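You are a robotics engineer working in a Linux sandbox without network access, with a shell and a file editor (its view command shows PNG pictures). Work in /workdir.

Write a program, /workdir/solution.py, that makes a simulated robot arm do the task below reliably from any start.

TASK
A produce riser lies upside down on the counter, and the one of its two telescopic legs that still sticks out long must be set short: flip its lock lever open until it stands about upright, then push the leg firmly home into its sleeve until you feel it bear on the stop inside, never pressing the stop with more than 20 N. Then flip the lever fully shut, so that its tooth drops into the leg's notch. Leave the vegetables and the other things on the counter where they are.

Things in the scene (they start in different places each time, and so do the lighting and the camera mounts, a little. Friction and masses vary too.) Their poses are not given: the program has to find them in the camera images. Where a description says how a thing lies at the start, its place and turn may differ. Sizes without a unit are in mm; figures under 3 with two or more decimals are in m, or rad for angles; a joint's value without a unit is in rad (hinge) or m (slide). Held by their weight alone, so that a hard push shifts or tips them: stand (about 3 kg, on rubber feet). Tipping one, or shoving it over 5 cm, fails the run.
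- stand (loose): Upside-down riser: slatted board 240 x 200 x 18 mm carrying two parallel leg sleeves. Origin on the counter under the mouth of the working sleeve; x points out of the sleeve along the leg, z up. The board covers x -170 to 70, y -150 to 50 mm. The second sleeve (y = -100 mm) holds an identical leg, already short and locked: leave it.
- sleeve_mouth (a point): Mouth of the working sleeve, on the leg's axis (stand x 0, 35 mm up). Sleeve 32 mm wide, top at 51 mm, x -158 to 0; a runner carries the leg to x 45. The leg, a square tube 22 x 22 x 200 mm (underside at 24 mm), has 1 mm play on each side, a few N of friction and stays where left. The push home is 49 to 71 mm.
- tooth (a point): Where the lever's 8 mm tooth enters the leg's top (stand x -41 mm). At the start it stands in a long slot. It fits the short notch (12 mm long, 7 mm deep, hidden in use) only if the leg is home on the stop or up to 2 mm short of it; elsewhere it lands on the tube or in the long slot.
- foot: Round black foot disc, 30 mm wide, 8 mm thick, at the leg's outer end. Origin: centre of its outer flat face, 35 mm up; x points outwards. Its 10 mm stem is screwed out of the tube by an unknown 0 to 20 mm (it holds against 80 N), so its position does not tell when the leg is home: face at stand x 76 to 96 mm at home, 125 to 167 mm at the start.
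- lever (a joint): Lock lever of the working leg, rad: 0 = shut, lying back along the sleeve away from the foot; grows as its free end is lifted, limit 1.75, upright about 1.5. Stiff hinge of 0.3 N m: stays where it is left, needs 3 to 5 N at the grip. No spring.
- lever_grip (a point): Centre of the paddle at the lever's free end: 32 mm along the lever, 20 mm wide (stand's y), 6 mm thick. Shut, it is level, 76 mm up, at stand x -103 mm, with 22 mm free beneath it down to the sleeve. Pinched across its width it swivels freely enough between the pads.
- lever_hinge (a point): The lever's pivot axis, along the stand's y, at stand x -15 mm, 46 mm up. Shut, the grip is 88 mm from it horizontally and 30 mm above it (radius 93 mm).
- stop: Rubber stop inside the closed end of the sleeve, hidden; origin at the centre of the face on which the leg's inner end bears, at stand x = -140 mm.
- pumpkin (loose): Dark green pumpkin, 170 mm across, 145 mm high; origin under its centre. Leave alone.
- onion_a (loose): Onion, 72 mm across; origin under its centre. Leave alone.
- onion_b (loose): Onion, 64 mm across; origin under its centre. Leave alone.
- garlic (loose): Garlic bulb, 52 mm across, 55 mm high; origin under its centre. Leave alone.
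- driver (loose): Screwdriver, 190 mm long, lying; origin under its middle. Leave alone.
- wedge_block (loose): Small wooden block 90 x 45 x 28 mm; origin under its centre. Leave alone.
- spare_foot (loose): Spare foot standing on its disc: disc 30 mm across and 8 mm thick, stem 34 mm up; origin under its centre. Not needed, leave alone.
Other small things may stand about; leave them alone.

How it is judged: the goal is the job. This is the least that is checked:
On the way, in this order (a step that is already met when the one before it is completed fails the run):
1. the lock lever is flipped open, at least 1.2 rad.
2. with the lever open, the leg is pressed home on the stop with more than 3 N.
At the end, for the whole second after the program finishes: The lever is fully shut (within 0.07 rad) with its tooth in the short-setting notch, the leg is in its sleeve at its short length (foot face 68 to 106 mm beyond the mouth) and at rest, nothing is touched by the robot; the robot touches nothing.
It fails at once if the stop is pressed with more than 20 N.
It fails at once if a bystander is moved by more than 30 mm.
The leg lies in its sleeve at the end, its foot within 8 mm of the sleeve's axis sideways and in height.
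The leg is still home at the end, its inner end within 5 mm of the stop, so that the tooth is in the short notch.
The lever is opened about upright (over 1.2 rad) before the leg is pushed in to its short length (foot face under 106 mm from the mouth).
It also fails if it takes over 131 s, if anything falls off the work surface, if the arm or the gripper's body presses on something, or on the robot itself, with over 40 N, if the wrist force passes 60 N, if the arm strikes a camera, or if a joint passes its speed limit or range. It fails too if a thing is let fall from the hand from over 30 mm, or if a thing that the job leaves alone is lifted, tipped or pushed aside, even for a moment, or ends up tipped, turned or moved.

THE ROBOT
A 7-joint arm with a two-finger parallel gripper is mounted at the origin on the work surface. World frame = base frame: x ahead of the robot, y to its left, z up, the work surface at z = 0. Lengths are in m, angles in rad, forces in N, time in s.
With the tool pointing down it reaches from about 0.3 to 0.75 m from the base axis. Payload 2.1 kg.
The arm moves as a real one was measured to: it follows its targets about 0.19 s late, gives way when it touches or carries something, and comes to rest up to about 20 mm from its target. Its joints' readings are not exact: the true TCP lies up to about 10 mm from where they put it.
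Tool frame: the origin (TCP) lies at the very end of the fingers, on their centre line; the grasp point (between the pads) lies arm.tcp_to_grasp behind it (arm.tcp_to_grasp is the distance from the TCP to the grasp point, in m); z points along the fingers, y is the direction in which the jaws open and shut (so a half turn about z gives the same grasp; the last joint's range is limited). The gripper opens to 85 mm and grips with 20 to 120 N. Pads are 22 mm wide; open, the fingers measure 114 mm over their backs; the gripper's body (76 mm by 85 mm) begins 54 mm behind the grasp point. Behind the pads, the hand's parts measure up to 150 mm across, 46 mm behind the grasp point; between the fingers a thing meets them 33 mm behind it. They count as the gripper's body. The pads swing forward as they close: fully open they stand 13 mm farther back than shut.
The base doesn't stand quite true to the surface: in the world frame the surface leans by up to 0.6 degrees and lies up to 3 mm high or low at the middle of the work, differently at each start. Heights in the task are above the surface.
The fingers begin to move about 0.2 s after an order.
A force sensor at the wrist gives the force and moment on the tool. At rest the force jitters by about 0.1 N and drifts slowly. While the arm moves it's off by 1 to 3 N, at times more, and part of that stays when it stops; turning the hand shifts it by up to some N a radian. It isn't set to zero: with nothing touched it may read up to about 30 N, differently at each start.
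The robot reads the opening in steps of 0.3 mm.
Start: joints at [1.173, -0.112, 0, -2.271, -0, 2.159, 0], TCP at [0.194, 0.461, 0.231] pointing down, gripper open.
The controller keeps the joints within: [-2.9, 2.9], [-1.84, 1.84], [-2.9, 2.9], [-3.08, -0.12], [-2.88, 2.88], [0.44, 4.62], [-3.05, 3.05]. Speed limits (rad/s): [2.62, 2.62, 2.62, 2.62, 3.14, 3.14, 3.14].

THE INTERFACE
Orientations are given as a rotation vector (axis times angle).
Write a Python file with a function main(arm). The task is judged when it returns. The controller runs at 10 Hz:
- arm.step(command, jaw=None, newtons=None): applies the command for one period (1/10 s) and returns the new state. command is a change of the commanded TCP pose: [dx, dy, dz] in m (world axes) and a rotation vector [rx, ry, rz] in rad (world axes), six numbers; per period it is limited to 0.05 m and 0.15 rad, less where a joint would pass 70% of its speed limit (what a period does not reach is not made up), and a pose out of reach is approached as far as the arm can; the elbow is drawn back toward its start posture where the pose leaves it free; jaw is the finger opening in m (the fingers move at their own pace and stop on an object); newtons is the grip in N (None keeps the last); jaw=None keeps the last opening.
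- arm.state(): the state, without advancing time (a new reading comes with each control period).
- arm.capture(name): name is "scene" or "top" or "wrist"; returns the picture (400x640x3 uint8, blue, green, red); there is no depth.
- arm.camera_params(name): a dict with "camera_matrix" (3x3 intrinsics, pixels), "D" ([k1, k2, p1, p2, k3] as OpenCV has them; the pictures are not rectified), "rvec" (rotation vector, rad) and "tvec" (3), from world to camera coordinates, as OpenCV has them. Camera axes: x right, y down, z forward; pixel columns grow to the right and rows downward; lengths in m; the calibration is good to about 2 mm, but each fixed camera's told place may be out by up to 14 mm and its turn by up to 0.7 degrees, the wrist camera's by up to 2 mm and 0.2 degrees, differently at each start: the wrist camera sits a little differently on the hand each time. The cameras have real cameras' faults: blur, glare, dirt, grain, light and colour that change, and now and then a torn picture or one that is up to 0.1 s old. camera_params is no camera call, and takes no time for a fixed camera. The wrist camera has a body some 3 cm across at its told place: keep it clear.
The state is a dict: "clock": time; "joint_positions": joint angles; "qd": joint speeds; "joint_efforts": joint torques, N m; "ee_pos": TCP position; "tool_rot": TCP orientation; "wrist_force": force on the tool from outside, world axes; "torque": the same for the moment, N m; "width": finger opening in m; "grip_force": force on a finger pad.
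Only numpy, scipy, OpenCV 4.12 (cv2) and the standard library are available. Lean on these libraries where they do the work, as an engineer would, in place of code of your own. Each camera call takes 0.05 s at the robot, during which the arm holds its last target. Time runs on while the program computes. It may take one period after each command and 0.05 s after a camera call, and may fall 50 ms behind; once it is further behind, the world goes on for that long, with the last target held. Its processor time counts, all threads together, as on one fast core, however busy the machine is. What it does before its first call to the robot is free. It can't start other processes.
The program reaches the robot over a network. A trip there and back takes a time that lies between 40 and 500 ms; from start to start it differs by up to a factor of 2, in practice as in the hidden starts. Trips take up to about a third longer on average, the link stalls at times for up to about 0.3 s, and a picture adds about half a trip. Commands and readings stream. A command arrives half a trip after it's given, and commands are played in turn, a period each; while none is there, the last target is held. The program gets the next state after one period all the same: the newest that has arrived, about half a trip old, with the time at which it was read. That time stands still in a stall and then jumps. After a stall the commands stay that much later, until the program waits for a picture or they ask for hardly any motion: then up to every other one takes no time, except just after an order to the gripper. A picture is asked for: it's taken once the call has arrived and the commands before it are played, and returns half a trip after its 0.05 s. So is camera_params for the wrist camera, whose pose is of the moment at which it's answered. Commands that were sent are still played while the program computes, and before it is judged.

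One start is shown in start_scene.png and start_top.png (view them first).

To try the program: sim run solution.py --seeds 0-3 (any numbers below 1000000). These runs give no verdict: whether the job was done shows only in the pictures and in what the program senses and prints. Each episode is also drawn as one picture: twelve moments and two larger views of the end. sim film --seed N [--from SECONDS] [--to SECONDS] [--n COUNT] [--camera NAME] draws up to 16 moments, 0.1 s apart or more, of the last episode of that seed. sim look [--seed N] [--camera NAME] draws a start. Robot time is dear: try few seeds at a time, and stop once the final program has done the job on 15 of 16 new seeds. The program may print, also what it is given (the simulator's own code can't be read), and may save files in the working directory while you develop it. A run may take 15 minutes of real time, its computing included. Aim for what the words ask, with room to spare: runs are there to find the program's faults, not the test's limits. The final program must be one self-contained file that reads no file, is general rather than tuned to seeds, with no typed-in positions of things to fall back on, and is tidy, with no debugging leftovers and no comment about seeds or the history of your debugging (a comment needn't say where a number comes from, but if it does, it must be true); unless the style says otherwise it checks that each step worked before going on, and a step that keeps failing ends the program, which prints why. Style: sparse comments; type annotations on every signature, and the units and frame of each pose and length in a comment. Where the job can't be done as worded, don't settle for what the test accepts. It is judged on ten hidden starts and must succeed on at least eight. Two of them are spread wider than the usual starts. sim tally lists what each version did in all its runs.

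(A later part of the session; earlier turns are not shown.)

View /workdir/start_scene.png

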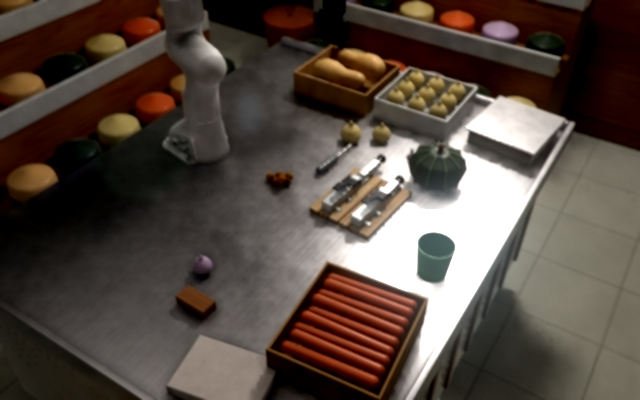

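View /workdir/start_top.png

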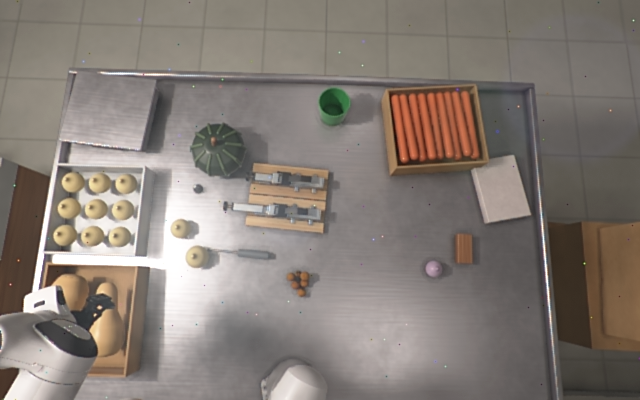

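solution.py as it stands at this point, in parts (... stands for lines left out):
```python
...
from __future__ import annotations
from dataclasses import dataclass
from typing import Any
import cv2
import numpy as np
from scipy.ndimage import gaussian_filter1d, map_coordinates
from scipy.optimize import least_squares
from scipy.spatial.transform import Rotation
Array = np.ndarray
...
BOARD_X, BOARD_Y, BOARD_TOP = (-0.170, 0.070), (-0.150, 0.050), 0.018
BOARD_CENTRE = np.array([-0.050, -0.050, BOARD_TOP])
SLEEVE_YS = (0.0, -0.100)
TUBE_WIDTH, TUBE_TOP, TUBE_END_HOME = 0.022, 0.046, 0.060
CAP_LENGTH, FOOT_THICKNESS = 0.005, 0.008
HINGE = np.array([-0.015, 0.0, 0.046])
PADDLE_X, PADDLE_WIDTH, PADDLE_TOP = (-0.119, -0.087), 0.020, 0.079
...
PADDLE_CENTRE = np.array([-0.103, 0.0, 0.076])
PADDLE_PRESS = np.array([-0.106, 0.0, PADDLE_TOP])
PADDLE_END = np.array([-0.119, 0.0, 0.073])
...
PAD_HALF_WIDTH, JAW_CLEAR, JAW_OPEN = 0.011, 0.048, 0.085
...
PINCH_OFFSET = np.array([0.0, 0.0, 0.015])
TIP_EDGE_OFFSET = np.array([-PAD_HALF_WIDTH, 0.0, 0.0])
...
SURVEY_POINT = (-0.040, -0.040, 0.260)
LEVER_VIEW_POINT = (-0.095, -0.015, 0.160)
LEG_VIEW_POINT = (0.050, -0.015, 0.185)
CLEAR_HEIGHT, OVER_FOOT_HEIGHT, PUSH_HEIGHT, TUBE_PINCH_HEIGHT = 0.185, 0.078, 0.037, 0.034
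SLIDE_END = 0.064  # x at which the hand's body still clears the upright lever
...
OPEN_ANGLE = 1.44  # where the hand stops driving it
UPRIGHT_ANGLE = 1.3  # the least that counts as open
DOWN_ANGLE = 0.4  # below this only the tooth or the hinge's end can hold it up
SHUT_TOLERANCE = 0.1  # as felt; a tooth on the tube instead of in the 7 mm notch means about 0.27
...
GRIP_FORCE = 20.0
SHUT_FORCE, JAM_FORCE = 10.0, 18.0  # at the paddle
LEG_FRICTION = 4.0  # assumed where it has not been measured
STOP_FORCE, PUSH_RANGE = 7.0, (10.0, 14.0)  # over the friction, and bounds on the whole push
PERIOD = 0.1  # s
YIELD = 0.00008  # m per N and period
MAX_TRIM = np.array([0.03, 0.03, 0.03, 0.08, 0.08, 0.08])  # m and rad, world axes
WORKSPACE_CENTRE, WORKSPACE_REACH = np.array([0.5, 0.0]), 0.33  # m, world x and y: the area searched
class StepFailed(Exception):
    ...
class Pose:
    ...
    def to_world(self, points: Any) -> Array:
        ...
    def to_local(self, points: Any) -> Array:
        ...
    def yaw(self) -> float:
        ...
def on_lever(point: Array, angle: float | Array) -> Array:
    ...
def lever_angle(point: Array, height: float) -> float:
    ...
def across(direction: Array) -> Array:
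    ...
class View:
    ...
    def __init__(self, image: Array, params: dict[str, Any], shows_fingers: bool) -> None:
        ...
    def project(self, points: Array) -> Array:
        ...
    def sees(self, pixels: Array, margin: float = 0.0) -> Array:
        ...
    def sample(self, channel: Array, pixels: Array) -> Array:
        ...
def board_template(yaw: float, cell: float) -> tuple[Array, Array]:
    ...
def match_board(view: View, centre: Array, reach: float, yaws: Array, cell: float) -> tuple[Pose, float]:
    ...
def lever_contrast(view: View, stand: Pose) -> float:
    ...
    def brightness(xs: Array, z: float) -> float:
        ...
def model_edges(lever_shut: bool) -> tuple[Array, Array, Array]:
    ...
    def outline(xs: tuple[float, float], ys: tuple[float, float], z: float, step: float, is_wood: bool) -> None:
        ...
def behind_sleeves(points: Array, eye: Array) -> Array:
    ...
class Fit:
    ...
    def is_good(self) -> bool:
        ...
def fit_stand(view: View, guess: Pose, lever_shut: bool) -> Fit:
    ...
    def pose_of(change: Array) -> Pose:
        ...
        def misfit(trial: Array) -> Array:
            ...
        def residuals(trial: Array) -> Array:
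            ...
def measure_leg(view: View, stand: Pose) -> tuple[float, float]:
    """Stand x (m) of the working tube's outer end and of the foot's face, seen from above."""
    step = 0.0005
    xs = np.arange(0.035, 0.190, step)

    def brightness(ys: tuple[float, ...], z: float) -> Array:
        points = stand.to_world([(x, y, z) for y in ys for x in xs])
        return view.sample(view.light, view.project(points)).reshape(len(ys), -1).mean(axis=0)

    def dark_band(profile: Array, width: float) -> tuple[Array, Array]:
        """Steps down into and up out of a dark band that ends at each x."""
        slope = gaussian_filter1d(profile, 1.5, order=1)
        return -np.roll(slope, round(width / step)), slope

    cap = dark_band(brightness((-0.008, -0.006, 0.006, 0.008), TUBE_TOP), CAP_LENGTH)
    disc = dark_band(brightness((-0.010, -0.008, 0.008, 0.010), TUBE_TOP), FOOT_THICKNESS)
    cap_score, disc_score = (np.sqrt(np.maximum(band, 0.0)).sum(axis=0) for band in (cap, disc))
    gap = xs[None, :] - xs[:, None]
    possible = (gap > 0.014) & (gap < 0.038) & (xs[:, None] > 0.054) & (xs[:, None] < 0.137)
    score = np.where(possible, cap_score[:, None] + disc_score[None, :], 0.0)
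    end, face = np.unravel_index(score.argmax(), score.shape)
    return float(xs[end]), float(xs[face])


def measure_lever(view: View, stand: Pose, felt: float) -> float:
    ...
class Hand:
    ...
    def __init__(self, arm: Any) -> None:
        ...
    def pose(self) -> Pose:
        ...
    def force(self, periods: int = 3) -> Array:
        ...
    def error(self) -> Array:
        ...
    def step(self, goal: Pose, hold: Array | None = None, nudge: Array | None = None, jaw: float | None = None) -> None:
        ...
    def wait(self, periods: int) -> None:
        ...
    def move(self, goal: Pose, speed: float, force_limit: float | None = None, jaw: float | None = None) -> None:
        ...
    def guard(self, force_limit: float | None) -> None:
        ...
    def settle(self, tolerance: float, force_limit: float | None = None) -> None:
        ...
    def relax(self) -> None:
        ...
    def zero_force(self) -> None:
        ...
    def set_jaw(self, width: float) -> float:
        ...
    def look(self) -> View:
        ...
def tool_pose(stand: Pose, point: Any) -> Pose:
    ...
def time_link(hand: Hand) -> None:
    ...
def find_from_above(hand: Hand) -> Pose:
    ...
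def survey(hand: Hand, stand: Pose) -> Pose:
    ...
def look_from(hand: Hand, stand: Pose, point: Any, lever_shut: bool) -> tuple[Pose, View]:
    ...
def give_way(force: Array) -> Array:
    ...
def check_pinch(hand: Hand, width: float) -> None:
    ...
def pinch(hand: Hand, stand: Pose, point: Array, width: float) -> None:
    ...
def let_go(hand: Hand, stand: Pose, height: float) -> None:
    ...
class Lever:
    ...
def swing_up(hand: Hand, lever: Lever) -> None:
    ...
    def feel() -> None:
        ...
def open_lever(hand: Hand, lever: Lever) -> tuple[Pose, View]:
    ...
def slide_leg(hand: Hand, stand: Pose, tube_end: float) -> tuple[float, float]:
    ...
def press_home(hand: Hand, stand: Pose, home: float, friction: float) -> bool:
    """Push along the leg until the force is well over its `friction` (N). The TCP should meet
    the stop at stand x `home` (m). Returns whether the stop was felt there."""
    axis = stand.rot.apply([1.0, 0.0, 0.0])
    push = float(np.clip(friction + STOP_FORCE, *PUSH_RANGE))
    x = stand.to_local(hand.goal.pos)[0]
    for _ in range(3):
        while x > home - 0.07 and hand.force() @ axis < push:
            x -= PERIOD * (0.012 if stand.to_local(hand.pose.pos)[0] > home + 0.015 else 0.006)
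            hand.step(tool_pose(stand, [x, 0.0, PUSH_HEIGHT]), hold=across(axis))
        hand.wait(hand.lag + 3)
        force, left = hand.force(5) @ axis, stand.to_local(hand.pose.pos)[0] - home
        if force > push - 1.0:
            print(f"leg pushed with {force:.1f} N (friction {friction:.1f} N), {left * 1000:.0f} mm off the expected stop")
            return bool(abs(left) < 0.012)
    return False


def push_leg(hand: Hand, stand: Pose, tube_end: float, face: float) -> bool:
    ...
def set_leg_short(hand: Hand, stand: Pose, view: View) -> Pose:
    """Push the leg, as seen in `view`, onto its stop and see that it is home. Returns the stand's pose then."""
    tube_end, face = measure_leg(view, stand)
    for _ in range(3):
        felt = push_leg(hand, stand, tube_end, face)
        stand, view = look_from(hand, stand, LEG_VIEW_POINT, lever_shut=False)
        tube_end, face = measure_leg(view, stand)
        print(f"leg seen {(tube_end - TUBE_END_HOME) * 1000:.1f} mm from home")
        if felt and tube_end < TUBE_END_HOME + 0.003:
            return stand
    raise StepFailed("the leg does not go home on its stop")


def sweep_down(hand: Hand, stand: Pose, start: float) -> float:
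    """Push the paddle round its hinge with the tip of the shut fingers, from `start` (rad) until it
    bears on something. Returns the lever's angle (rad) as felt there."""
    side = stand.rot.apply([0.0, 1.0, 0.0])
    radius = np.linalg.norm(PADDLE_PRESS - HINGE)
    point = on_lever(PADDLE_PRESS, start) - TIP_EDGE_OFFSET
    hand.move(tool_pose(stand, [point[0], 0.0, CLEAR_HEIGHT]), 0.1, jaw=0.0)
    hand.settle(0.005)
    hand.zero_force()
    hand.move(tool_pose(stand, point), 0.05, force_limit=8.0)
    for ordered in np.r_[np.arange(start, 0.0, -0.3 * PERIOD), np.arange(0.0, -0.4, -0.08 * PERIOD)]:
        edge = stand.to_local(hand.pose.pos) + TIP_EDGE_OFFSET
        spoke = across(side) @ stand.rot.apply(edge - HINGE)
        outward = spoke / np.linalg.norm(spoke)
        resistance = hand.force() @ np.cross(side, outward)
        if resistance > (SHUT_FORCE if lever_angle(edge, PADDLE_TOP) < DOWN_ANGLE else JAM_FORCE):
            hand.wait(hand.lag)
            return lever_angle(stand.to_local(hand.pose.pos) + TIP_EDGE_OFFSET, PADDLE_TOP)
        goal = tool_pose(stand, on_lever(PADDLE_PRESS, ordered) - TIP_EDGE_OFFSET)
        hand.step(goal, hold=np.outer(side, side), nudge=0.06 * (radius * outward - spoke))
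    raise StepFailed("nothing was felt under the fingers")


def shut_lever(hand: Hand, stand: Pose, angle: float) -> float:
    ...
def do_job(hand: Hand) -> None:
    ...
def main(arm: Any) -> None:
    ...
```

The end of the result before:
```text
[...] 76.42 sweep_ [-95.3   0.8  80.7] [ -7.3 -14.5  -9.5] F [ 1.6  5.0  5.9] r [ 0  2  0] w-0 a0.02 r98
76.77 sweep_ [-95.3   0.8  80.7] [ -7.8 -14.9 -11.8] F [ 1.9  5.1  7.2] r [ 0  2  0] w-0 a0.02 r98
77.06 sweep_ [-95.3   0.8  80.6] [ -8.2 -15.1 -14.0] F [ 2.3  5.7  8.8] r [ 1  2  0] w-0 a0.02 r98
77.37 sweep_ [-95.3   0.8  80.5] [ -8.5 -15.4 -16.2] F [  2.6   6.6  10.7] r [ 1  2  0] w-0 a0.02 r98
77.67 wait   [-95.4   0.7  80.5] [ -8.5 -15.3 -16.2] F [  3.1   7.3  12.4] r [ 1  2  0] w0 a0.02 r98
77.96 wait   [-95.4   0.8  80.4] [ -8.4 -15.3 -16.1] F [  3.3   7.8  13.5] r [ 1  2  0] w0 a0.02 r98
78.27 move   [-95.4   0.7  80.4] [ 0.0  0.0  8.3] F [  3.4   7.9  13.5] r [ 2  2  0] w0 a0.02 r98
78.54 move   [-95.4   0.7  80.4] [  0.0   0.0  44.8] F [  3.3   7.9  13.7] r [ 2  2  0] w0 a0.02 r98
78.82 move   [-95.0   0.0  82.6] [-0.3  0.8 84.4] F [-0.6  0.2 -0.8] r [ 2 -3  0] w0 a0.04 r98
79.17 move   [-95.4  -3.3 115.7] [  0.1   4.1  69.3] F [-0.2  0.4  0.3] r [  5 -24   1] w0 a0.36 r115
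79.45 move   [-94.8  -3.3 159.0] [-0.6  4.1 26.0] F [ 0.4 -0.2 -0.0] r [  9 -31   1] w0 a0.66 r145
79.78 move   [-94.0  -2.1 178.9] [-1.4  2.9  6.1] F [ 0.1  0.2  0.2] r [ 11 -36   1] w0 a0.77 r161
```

```bash
cd /workdir; cat > a5.py <<'E'
import pickle,sys,glob,cv2,numpy as np,inspect
import solution as S
from scipy.spatial.transform import Rotation as R
src=inspect.getsource(S.measure_leg).replace("return float(xs[end]), float(xs[face])","return xs,score,end,face,cap_score,disc_score")
exec(src,S.__dict__)
out=[]
for fn in sorted(glob.glob('d/run*')):
  L=pickle.load(open(fn,'rb'))
  for k,shut,gp,gr,p,r in L['fits'][-2:]:
    if shut: continue
    n,im,c,t=L['shots'][k]; v=S.View(im,c,True); st=S.Pose(p,R.from_rotvec(r))
    xs,sc,e,f,cs,ds=S.measure_leg(v,st)
    a=sc.copy(); a[max(e-8,0):e+9]=0; b=sc.copy(); b[:,f-8:f+9]=0
    print(fn,'%.1f %.1f best %.2f alt-end %.2f alt-face %.2f'%(xs[e]*1e3,xs[f]*1e3,sc.max(),a.max(),b.max()))
    u=cv2.undistort(im,c['camera_matrix'],c['D'])
    for q in v.project(st.to_world([[xs[e],.016,.046],[xs[f],.019,.046]])): cv2.circle(u,tuple(np.round(q).astype(int).tolist()),1,(0,0,255),-1)
    out.append(cv2.resize(u[0:230,265:385],None,fx=1.5,fy=1.5))
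while len(out)%8: out.append(out[0]*0)
cv2.imwrite('m.png',np.vstack([np.hstack(out[i:i+8]) for i in range(0,len(out),8)]))
E
python3 a5.py
```

View /workdir/m.png

```text
d/run_219683803.pkl 127.0 153.5 best 1.56 alt-end 0.93 alt-face 0.98
d/run_219683803.pkl 127.0 153.5 best 1.56 alt-end 0.94 alt-face 0.97
d/run_219889602.pkl 126.0 153.0 best 1.54 alt-end 0.96 alt-face 0.96
d/run_219889602.pkl 60.0 87.0 best 1.37 alt-end 1.04 alt-face 0.85
d/run_220316499.pkl 127.0 161.0 best 1.33 alt-end 0.67 alt-face 0.86
d/run_220316499.pkl 60.5 95.0 best 1.35 alt-end 0.88 alt-face 1.06
d/run_220443748.pkl 114.5 139.5 best 1.61 alt-end 0.88 alt-face 1.01
d/run_220443748.pkl 60.5 86.0 best 1.34 alt-end 1.06 alt-face 0.94
d/run_220618007.pkl 122.5 157.5 best 1.70 alt-end 1.00 alt-face 1.12
d/run_220618007.pkl 60.5 96.0 best 1.43 alt-end 1.04 alt-face 1.15
d/run_220626899.pkl 124.5 149.5 best 1.46 alt-end 0.87 alt-face 0.83
d/run_220626899.pkl 61.0 86.5 best 0.95 alt-end 0.68 alt-face 0.69
d/run_220631069.pkl 112.5 140.0 best 1.59 alt-end 1.05 alt-face 0.89
d/run_220631069.pkl 61.0 84.5 best 0.99 alt-end 0.60 alt-face 0.88
d/run_220635120.pkl 111.5 134.0 best 1.67 alt-end 1.20 alt-face 0.91
d/run_220635120.pkl 60.0 83.0 best 1.41 alt-end 0.75 alt-face 1.07
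d/run_220832981.pkl 111.0 134.0 best 1.72 alt-end 1.26 alt-face 0.90
d/run_220832981.pkl 60.0 83.0 best 1.40 alt-end 0.73 alt-face 1.02
d/run_220834842.pkl 113.0 140.0 best 1.59 alt-end 1.06 alt-face 0.88
d/run_220834842.pkl 61.0 84.5 best 1.01 alt-end 0.60 alt-face 0.92
```

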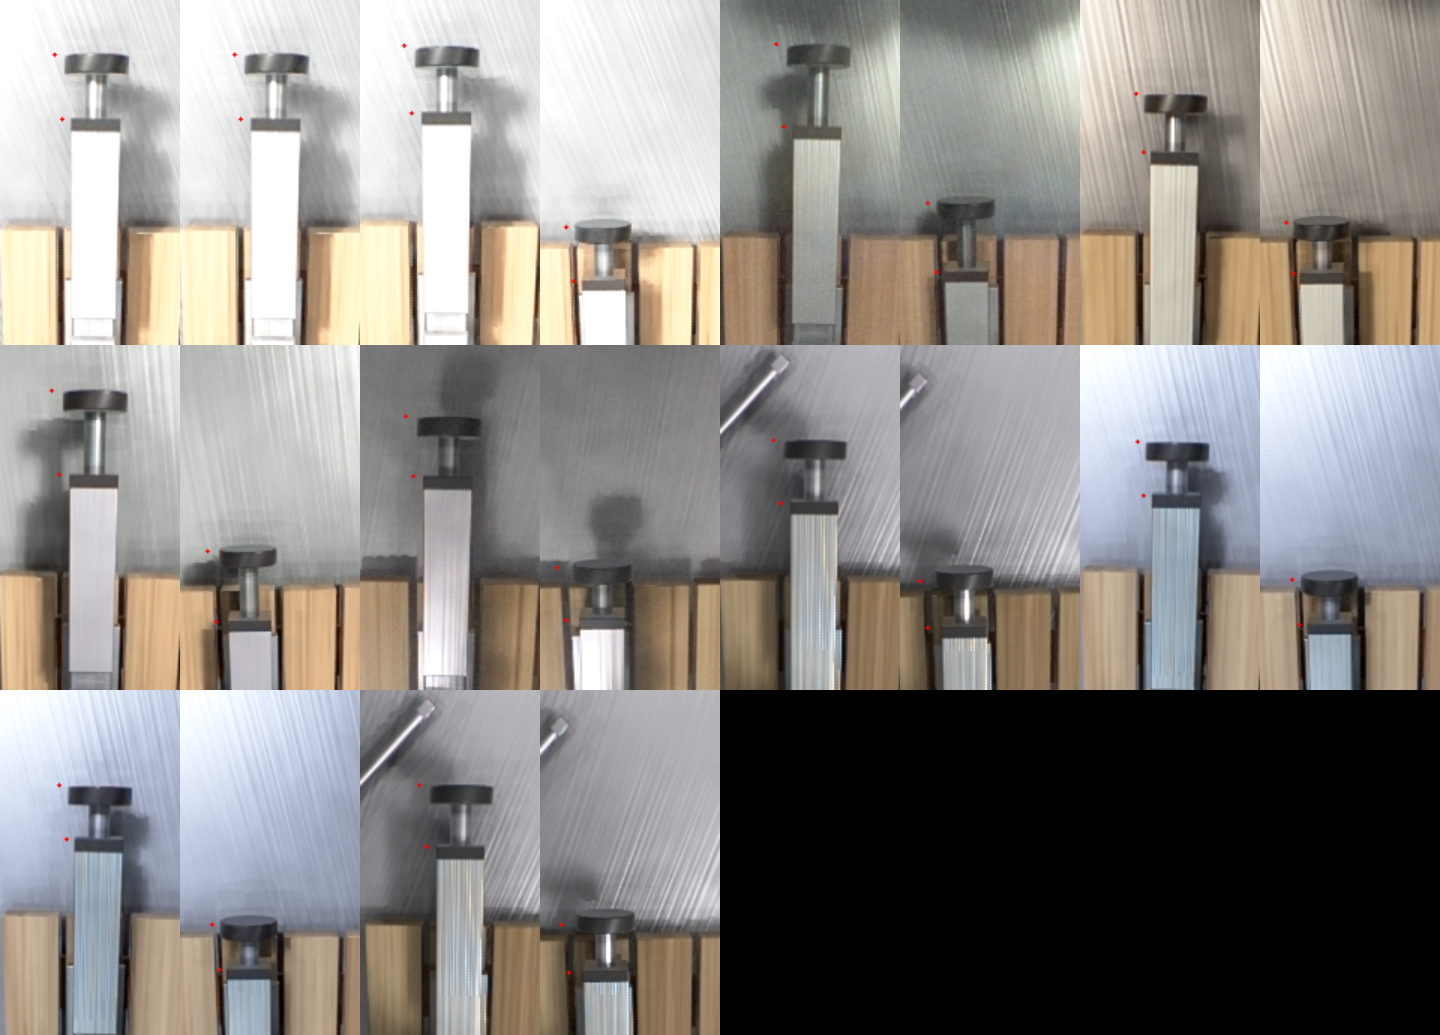

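```bash
cd /workdir; python3 - <<'E'
s=open('solution.py').read()
s=s.replace('''    hand.move(tool_pose(stand, point), 0.05, force_limit=8.0)
''','''    hand.move(tool_pose(stand, point), 0.04, force_limit=8.0)
    hand.settle(0.005, force_limit=8.0)
''')
s=s.replace('''    tube_end, face = measure_leg(view, stand)
    for _ in range(3):
        felt = push_leg(hand, stand, tube_end, face)
''','''    tube_end, face = measure_leg(view, stand)
    felt = False
    for _ in range(3):
        felt_before, felt = felt, push_leg(hand, stand, tube_end, face)
''').replace("if felt and tube_end < TUBE_END_HOME + 0.003:","if felt and (felt_before or tube_end < TUBE_END_HOME + 0.003):")
s=s.replace('''onto its stop and see that it is home. Returns the stand's pose then."""''','''onto its stop until it is felt and seen there, or felt there twice.
    Returns the stand's pose then."""''')
s=s.replace('''            print(f"leg pushed with {force:.1f} N (friction {friction:.1f} N), {left * 1000:.0f} mm off the expected stop")''','''            print(f"leg pushed with {force:.1f} N (friction {friction:.1f} N), {left * 1000:.0f} mm from its stop")''')
open('solution.py','w').write(s)
E
sed -n 90,470p solution.py; sim run solution.py --seeds 2000-2003
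```

```text
    """Lever angle (rad) at which the paddle's plane, at `height` when shut, meets `point`; m, stand frame."""
    x, _, z = point - HINGE
    return float(np.arctan2(z, -x) - np.arcsin(min((height - HINGE[2]) / np.hypot(x, z), 1.0)))


def across(direction: Array) -> Array:
    """Projector onto the plane square to `direction`."""
    unit = direction / max(np.linalg.norm(direction), 1e-9)
    return np.eye(3) - np.outer(unit, unit)


# ---------------------------------------------------------------- seeing


class View:
    """An undistorted picture with its camera, as brightness and wood-colour maps."""

    def __init__(self, image: Array, params: dict[str, Any], shows_fingers: bool) -> None:
        self.matrix = np.asarray(params["camera_matrix"], float)
        rot = Rotation.from_rotvec(np.ravel(params["rvec"])).inv()
        self.camera = Pose(-rot.apply(np.ravel(params["tvec"])), rot)
        self.shows_fingers = shows_fingers
        clean = cv2.undistort(cv2.medianBlur(image, 3), self.matrix, np.asarray(params["D"], float))
        log = np.log(clean.astype(np.float32) + 12.0)
        self.light = log.mean(axis=2)
        self.wood = log[..., 2] - log[..., 0]

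    def project(self, points: Array) -> Array:
        """World points (m) to pixels (column, row)."""
        rays = self.camera.to_local(points) @ self.matrix.T
        return rays[:, :2] / rays[:, 2:]

    def sees(self, pixels: Array, margin: float = 0.0) -> Array:
        """Whether pixels lie in the picture and clear of the open fingers."""
        u, v = pixels[..., 0], pixels[..., 1]
        rows, cols = self.light.shape
        seen = (u > 4 + margin) & (u < cols - 5 - margin) & (v > 4 + margin) & (v < rows - 5 - margin)
        if self.shows_fingers:
            seen &= (v < 268 - margin) | ((u > 262 + margin) & (u < 450 - margin))
        return seen

    def sample(self, channel: Array, pixels: Array) -> Array:
        return map_coordinates(channel, [pixels[..., 1], pixels[..., 0]], order=1, mode="nearest")


def board_template(yaw: float, cell: float) -> tuple[Array, Array]:
    """Expected wood map and its mask round the board's centre, on a world grid of `cell` m."""
    half = int(0.19 / cell)
    gx, gy = np.meshgrid(*[np.arange(-half, half + 1) * cell] * 2)
    x = np.cos(yaw) * gx + np.sin(yaw) * gy
    y = -np.sin(yaw) * gx + np.cos(yaw) * gy
    wood = (np.abs(x) < 0.120) & (np.abs(y) < 0.100) & (np.abs(np.abs(y) - 0.050) > 0.018)
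    mask = (np.abs(x) < 0.145) & (np.abs(y) < 0.125)
    return wood.astype(np.float32), mask.astype(np.float32)


def match_board(view: View, centre: Array, reach: float, yaws: Array, cell: float) -> tuple[Pose, float]:
    """Coarse stand pose within `reach` m of the world point `centre`, and its correlation."""
    half = int((reach + 0.19) / cell)
    gx, gy = np.meshgrid(*[np.arange(-half, half + 1) * cell] * 2)
    grid = np.c_[gx.ravel() + centre[0], gy.ravel() + centre[1], np.full(gx.size, BOARD_TOP)]
    pixels = view.project(grid).reshape(*gx.shape, 2)
    seen = view.sees(pixels)
    wood = view.sample(cv2.GaussianBlur(view.wood, (0, 0), 1.0), pixels)
    wood = np.clip(wood - np.percentile(wood[seen], 30), 0.0, 0.45)
    wood[~seen] = 0.15
    best = (-1.0, 0.0, np.zeros(2))
    for yaw in yaws:
        template, mask = board_template(yaw, cell)
        template = mask * (template - (template * mask).sum() / mask.sum())
        total = cv2.matchTemplate(wood, mask, cv2.TM_CCORR)
        spread = cv2.matchTemplate(wood * wood, mask, cv2.TM_CCORR) - total**2 / mask.sum()
        norm = np.sqrt((np.maximum(spread, 0.0) + 0.002 * mask.sum()) * (template**2).sum())
        _, score, _, at = cv2.minMaxLoc(cv2.matchTemplate(wood, template, cv2.TM_CCORR) / norm)
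        if score > best[0]:
            best = (score, yaw, (np.array(at) + len(mask) // 2 - half) * cell + centre[:2])
    score, yaw, middle = best
    turns = [Rotation.from_euler("z", yaw + half_turn) for half_turn in (0.0, np.pi)]
    poses = [Pose(np.r_[middle, BOARD_TOP] - rot.apply(BOARD_CENTRE), rot) for rot in turns]
    return max(poses, key=lambda pose: lever_contrast(view, pose)), score


def lever_contrast(view: View, stand: Pose) -> float:
    """How much darker the levers are than the bare tubes: tells the board's two ends apart."""
    def brightness(xs: Array, z: float) -> float:
        points = [(x, y + dy, z) for x in xs for y in SLEEVE_YS for dy in (-0.004, 0.0, 0.004)]
        return float(view.sample(view.light, view.project(stand.to_world(points))).mean())

    levers = brightness(np.linspace(-0.115, -0.091, 7), PADDLE_TOP) + brightness(np.linspace(-0.052, -0.034, 7), 0.058)
    return brightness(np.linspace(-0.012, 0.048, 14), TUBE_TOP) - levers / 2


def model_edges(lever_shut: bool) -> tuple[Array, Array, Array]:
    """Points on the stand's edges (m, stand frame), their inward normals, and which are wood."""
    points, normals, wooden = [], [], []

    def outline(xs: tuple[float, float], ys: tuple[float, float], z: float, step: float, is_wood: bool) -> None:
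        along_x = np.arange(xs[0] + 0.004, xs[1] - 0.003, step)
        along_y = np.arange(ys[0] + 0.004, ys[1] - 0.003, step / 2)
        found = [((x, y, z), (0, sign, 0)) for x in along_x for y, sign in zip(ys, (1, -1))]
        ends = list(zip(xs, (1, -1)))[: 2 if is_wood else 1]
        found += [((x, y, z), (sign, 0, 0)) for y in along_y for x, sign in ends]
        points.extend(point for point, _ in found)
        normals.extend(normal for _, normal in found)
        wooden.extend([is_wood] * len(found))

    outline(BOARD_X, BOARD_Y, BOARD_TOP, 0.005, True)
    for y in SLEEVE_YS[0 if lever_shut else 1:]:
        outline(PADDLE_X, (y - PADDLE_WIDTH / 2, y + PADDLE_WIDTH / 2), PADDLE_TOP, 0.002, False)
    return np.array(points), np.array(normals, float), np.array(wooden)


def behind_sleeves(points: Array, eye: Array) -> Array:
    """Whether a sleeve or leg hides board points from `eye` (all m, stand frame)."""
    share = np.linspace(0.0, 0.036, 7)[:, None, None] / (eye[2] - BOARD_TOP)
    ray = points + share * (eye - points)
    off_axis = np.min([np.abs(ray[..., 1] - y) for y in SLEEVE_YS], axis=0)
    return (off_axis < 0.021).any(axis=0)


@dataclass(frozen=True)
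class Fit:
    stand: Pose
    support: float  # share of the visible model edge points that the picture confirms
    support_x: int  # number of confirmed points that fix the position along the leg

    def is_good(self) -> bool:
        return self.support > 0.55 and self.support_x >= 10


def fit_stand(view: View, guess: Pose, lever_shut: bool) -> Fit:
    """Refine the stand's pose on its edges, narrowing the search for them in turn."""
    top_points, all_normals, all_wooden = model_edges(lever_shut)
    level = Rotation.from_euler("z", guess.yaw())

    def pose_of(change: Array) -> Pose:
        return Pose(guess.pos + change[:3], Rotation.from_rotvec(change[3:]) * level)

    change = np.zeros(6)
    for span in (12, 6, 3):  # pixels to each side
        stand = pose_of(change)
        eye = stand.to_local(view.camera.pos)
        side_shown = np.sum((top_points - eye) * all_normals, axis=1) / (eye[2] - top_points[:, 2])
        all_points = top_points.copy()
        all_points[all_wooden & (side_shown > 0), 2] = 0.0  # the board's outline is then its lower edge
        pixels = view.project(stand.to_world(all_points))
        usable = all_wooden & ~behind_sleeves(top_points, eye) | ~all_wooden & (side_shown < 0.1)
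        usable &= view.sees(pixels, 3.0)
        if usable.sum() < 30:
            return Fit(guess, 0.0, 0)
        points, normals, wooden, pixels = all_points[usable], all_normals[usable], all_wooden[usable], pixels[usable]
        along = view.project(stand.to_world(points + 0.001 * np.cross(normals, [0, 0, 1]))) - pixels
        across = along[:, ::-1] * [1, -1] / np.linalg.norm(along, axis=1, keepdims=True)
        inward = view.project(stand.to_world(points + 0.001 * normals)) - pixels
        across *= np.sign(np.sum(across * inward, axis=1, keepdims=True))
        offsets = np.arange(-span - 3, span + 3.01, 0.25)
        probes = pixels[:, None] + offsets[None, :, None] * across[:, None]
        profile = np.where(wooden[:, None], view.sample(view.wood, probes), -view.sample(view.light, probes))
        slope = gaussian_filter1d(profile, 4.0, axis=1, order=1)[:, 12:-12] * 4
        found = slope.max(axis=1) > 0.03
        edge = pixels + offsets[12:-12][slope.argmax(axis=1), None] * across

        def misfit(trial: Array) -> Array:
            return np.sum((view.project(pose_of(trial).to_world(points)) - edge) * across, axis=1)

        def residuals(trial: Array) -> Array:
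            scale = max(0.7, span / 5)
            errors = misfit(trial)[found] / scale
            robust = np.sign(errors) * np.sqrt(np.log1p(errors**2))
            return np.r_[0.5 * robust, trial / [0.02, 0.02, 0.01, 0.008, 0.008, 0.1]]

        change = least_squares(residuals, change, x_scale=0.01, max_nfev=12).x
    confirmed = found & (np.abs(misfit(change)) < 1.5)
    return Fit(pose_of(change), float(confirmed.mean()), int(np.sum(confirmed & (normals[:, 0] != 0))))


def measure_leg(view: View, stand: Pose) -> tuple[float, float]:
    """Stand x (m) of the working tube's outer end and of the foot's face, seen from above."""
    step = 0.0005
    xs = np.arange(0.035, 0.190, step)

    def brightness(ys: tuple[float, ...], z: float) -> Array:
        points = stand.to_world([(x, y, z) for y in ys for x in xs])
        return view.sample(view.light, view.project(points)).reshape(len(ys), -1).mean(axis=0)

    def dark_band(profile: Array, width: float) -> tuple[Array, Array]:
        """Steps down into and up out of a dark band that ends at each x."""
        slope = gaussian_filter1d(profile, 1.5, order=1)
        return -np.roll(slope, round(width / step)), slope

    cap = dark_band(brightness((-0.008, -0.006, 0.006, 0.008), TUBE_TOP), CAP_LENGTH)
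    disc = dark_band(brightness((-0.010, -0.008, 0.008, 0.010), TUBE_TOP), FOOT_THICKNESS)
    cap_score, disc_score = (np.sqrt(np.maximum(band, 0.0)).sum(axis=0) for band in (cap, disc))
    gap = xs[None, :] - xs[:, None]
    possible = (gap > 0.014) & (gap < 0.038) & (xs[:, None] > 0.054) & (xs[:, None] < 0.137)
    score = np.where(possible, cap_score[:, None] + disc_score[None, :], 0.0)
    end, face = np.unravel_index(score.argmax(), score.shape)
    return float(xs[end]), float(xs[face])


def measure_lever(view: View, stand: Pose, felt: float) -> float:
    """Angle (rad) of the raised lever, from the dark end of its paddle; searched near the `felt` angle."""
    angles = np.arange(felt - 0.25, felt + 0.12, 0.005)
    profile = np.zeros(len(angles))
    for y in (-0.005, 0.0, 0.005):
        ends = stand.to_world(on_lever(PADDLE_END + [0.0, y, 0.0], angles))
        profile += view.sample(view.light, view.project(ends))
    return float(angles[gaussian_filter1d(profile, 2.0, order=1).argmin()])


# ---------------------------------------------------------------- moving


class Hand:
    """Drives the TCP to goals, trimming out the arm's offset from what it is told."""

    def __init__(self, arm: Any) -> None:
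        self.arm = arm
        self.state = arm.state()
        self.goal = self.sent = self.pose
        self.trims = [np.zeros(6)]  # offsets added to the goal so far: m and rad, world axes
        self.force_zero = np.zeros(3)
        self.forces = [np.asarray(self.state["wrist_force"])]
        self.lag = 8  # periods from a command to its showing in the state

    @property
    def pose(self) -> Pose:
        return Pose(np.asarray(self.state["ee_pos"]), Rotation.from_rotvec(self.state["tool_rot"]))

    def force(self, periods: int = 3) -> Array:
        """Recent contact force on the tool: N, world axes."""
        return np.mean(self.forces[-periods:], axis=0) - self.force_zero

    def error(self) -> Array:
        """Goal minus measured pose: m and rad, world axes."""
        pose = self.pose
        return np.r_[self.goal.pos - pose.pos, (self.goal.rot * pose.rot.inv()).as_rotvec()]

    def step(self, goal: Pose, hold: Array | None = None, nudge: Array | None = None, jaw: float | None = None) -> None:
        """One period toward `goal`. `hold` (3x3) picks the world directions whose error is
        trimmed out, along with the orientation's; `nudge` (m, world) is added to the trim."""
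        self.goal = goal
        trim = self.trims[-1].copy()
        if hold is not None:
            under_way = trim - self.trims[max(-self.lag, -len(self.trims))]
            left = self.error() - under_way
            trim += 0.3 * np.r_[hold @ left[:3], left[3:]]
        if nudge is not None:
            trim[:3] += nudge
        self.trims.append(np.clip(trim, -MAX_TRIM, MAX_TRIM))
        target = Pose(goal.pos + self.trims[-1][:3], Rotation.from_rotvec(self.trims[-1][3:]) * goal.rot)
        command = np.r_[target.pos - self.sent.pos, (target.rot * self.sent.rot.inv()).as_rotvec()]
        self.state = self.arm.step(command, jaw=jaw, newtons=None if jaw is None else GRIP_FORCE)
        self.sent = target
        self.forces.append(np.asarray(self.state["wrist_force"]))

    def wait(self, periods: int) -> None:
        for _ in range(periods):
            self.step(self.goal)

    def move(self, goal: Pose, speed: float, force_limit: float | None = None, jaw: float | None = None) -> None:
        """Straight move at a mean `speed` (m/s); with a `force_limit` (N) it is held on its line."""
        start = self.goal
        shift, turn = goal.pos - start.pos, (goal.rot * start.rot.inv()).as_rotvec()
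        swing = np.arctan2(goal.pos[1], goal.pos[0]) - np.arctan2(start.pos[1], start.pos[0])
        if abs(self.state["joint_positions"][6] + swing - turn[2]) > np.pi:  # the last joint must go the long way
            turn *= 1 - 2 * np.pi / np.linalg.norm(turn)
        periods = int(max(np.linalg.norm(shift) / speed, np.linalg.norm(turn) / 0.7, 0.4) / PERIOD) + 1
        hold = None if force_limit is None else across(shift)
        for i in range(1, periods + 1):
            share = (1 - np.cos(np.pi * i / periods)) / 2
            way = Pose(start.pos + share * shift, Rotation.from_rotvec(share * turn) * start.rot)
            self.step(way, hold, jaw=jaw if i == 1 else None)
            self.guard(force_limit)
        for _ in range(self.lag):
            self.step(goal, hold)
            self.guard(force_limit)
        if np.linalg.norm(self.error()[:3]) > 0.06:
            raise StepFailed("the arm cannot reach its goal")

    def guard(self, force_limit: float | None) -> None:
        if force_limit is not None and np.linalg.norm(self.force()) > force_limit:
            raise StepFailed("the hand met something on its way")

    def settle(self, tolerance: float, force_limit: float | None = None) -> None:
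        """Trim until the TCP is within `tolerance` (m) of the goal."""
        good = 0
        for _ in range(45):
            error = self.error()
            good = good + 1 if np.linalg.norm(error[:3]) < tolerance and np.linalg.norm(error[3:]) < 0.02 else 0
            if good >= 3:
                return
            self.step(self.goal, np.eye(3))
            self.guard(force_limit)
        if np.linalg.norm(self.error()[:3]) > 3 * tolerance:
            raise StepFailed("the arm does not come to its goal")

    def relax(self) -> None:
        """Make the place where the TCP is its goal, so that the arm stops pushing."""
        self.goal = Pose(self.pose.pos, self.goal.rot)
        self.trims = [np.r_[np.zeros(3), self.trims[-1][3:]]]

    def zero_force(self) -> None:
        self.wait(4)
        self.force_zero = np.mean(self.forces[-4:], axis=0)

    def set_jaw(self, width: float) -> float:
        """Order an opening (m) and return the one at which the fingers come to rest."""
        self.step(self.goal, jaw=width)
        self.wait(self.lag)
        widths, clock = [], None
        for _ in range(30):
            if self.state["clock"] != clock:
                widths.append(self.state["width"])
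                clock = self.state["clock"]
            if len(widths) >= 3 and np.ptp(widths[-3:]) < 0.0005:
                break
            self.wait(1)
        return float(self.state["width"])

    def look(self) -> View:
        """A wrist picture, taken at rest."""
        self.wait(3)
        image = self.arm.capture("wrist")
        view = View(image, self.arm.camera_params("wrist"), shows_fingers=True)
        self.state = self.arm.state()
        return view


def tool_pose(stand: Pose, point: Any) -> Pose:
    """TCP at `point` (m, stand frame), pointing down, jaws across the leg, camera on the foot's side."""
    return Pose(stand.to_world(point), Rotation.from_euler("xz", [np.pi, stand.yaw() + np.pi]))


def time_link(hand: Hand) -> None:
    """Set the hand's lag from the time that a call to the robot takes."""
    clocks = []
    for _ in range(4):
        hand.arm.camera_params("wrist")
        clocks.append(hand.arm.state()["clock"])
    hand.lag = int(np.clip(np.ceil((np.median(np.diff(clocks)) + 0.3) / PERIOD), 4, 11))


def find_from_above(hand: Hand) -> Pose:
    """Coarse stand pose from the top camera."""
    params = hand.arm.camera_params("top")
    for _ in range(4):
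        view = View(hand.arm.capture("top"), params, shows_fingers=False)
        stand, score = match_board(view, WORKSPACE_CENTRE, WORKSPACE_REACH, np.radians(np.arange(0, 180, 5)), 0.006)
        if score > 0.55:
            return stand
    raise StepFailed("the riser is not to be seen in the top camera")


def survey(hand: Hand, stand: Pose) -> Pose:
    """Fly over the coarsely known stand and fix its pose with the wrist camera."""
    for _ in range(3):
        hand.move(tool_pose(stand, SURVEY_POINT), 0.2)
        view = hand.look()
        yaws = stand.yaw() + np.radians(np.arange(-12, 13, 3))
        guess, score = match_board(view, stand.to_world(BOARD_CENTRE), 0.08, yaws, 0.004)
        fit = fit_stand(view, guess, lever_shut=True)
        if score > 0.45 and fit.is_good():
            if np.cos(fit.stand.yaw() - stand.yaw()) > 0:
                return fit.stand
            stand = fit.stand
    raise StepFailed("the wrist camera does not confirm the riser's place")


def look_from(hand: Hand, stand: Pose, point: Any, lever_shut: bool) -> tuple[Pose, View]:
    """Take the TCP to `point` (m, stand frame); the stand's pose as seen from there, and the picture."""
    hand.move(tool_pose(stand, point), 0.12, jaw=JAW_OPEN)
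    for _ in range(3):
        view = hand.look()
        fit = fit_stand(view, stand, lever_shut)
        if fit.is_good():
            return fit.stand, view
    raise StepFailed("the riser's edges are not found where it should be")


def give_way(force: Array) -> Array:
seed 2000: ran (82.49 s, 0.07 s of it while the program computed)
  peaks (forces smoothed over 0.04 s; joint_speed as a share of its limit): {'wrist_N': 13.77, 'joint_speed': 0.2}
  printed:
    lever seen open at 1.45 rad
    leg pushed with 11.4 N (friction 2.2 N), 3 mm from its stop
    leg seen 0.5 mm from home
    lever felt down at -0.03 rad under 12.3 N
    done: the leg is short and locked
seed 2001: ran (81.43 s)
  peaks (forces smoothed over 0.04 s; joint_speed as a share of its limit): {'wrist_N': 12.73, 'joint_speed': 0.2}
  printed:
    lever seen open at 1.48 rad
    leg pushed with 11.5 N (friction 1.4 N), 6 mm from its stop
    leg seen 2.5 mm from home
    lever felt down at -0.02 rad under 11.5 N
    done: the leg is short and locked
seed 2002: ran (79.94 s, 0.05 s of it while the program computed)
  peaks (forces smoothed over 0.04 s; joint_speed as a share of its limit): {'wrist_N': 18.42, 'joint_speed': 0.2}
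  printed:
    lever seen open at 1.47 rad
    leg pushed with 11.2 N (friction 2.9 N), 0 mm from its stop
    leg seen 0.5 mm from home
    lever felt down at -0.04 rad under 15.5 N
    done: the leg is short and locked
seed 2003: ran (79.98 s, 0.13 s of it while the program computed)
  peaks (forces smoothed over 0.04 s; joint_speed as a share of its limit): {'wrist_N': 14.2, 'joint_speed': 0.19}
  printed:
    lever seen open at 1.46 rad
    leg pushed with 11.8 N (friction 2.5 N), 5 mm from its stop
    leg seen 1.5 mm from home
    lever felt down at -0.02 rad under 12.4 N
    done: the leg is short and locked
seed 2000 drawn, picture: /workdir/pics/film_16_2000.png
seed 2001 drawn, picture: /workdir/pics/film_16_2001.png
seed 2002 drawn, picture: /workdir/pics/film_16_2002.png
seed 2003 drawn, picture: /workdir/pics/film_16_2003.png
4 run
```

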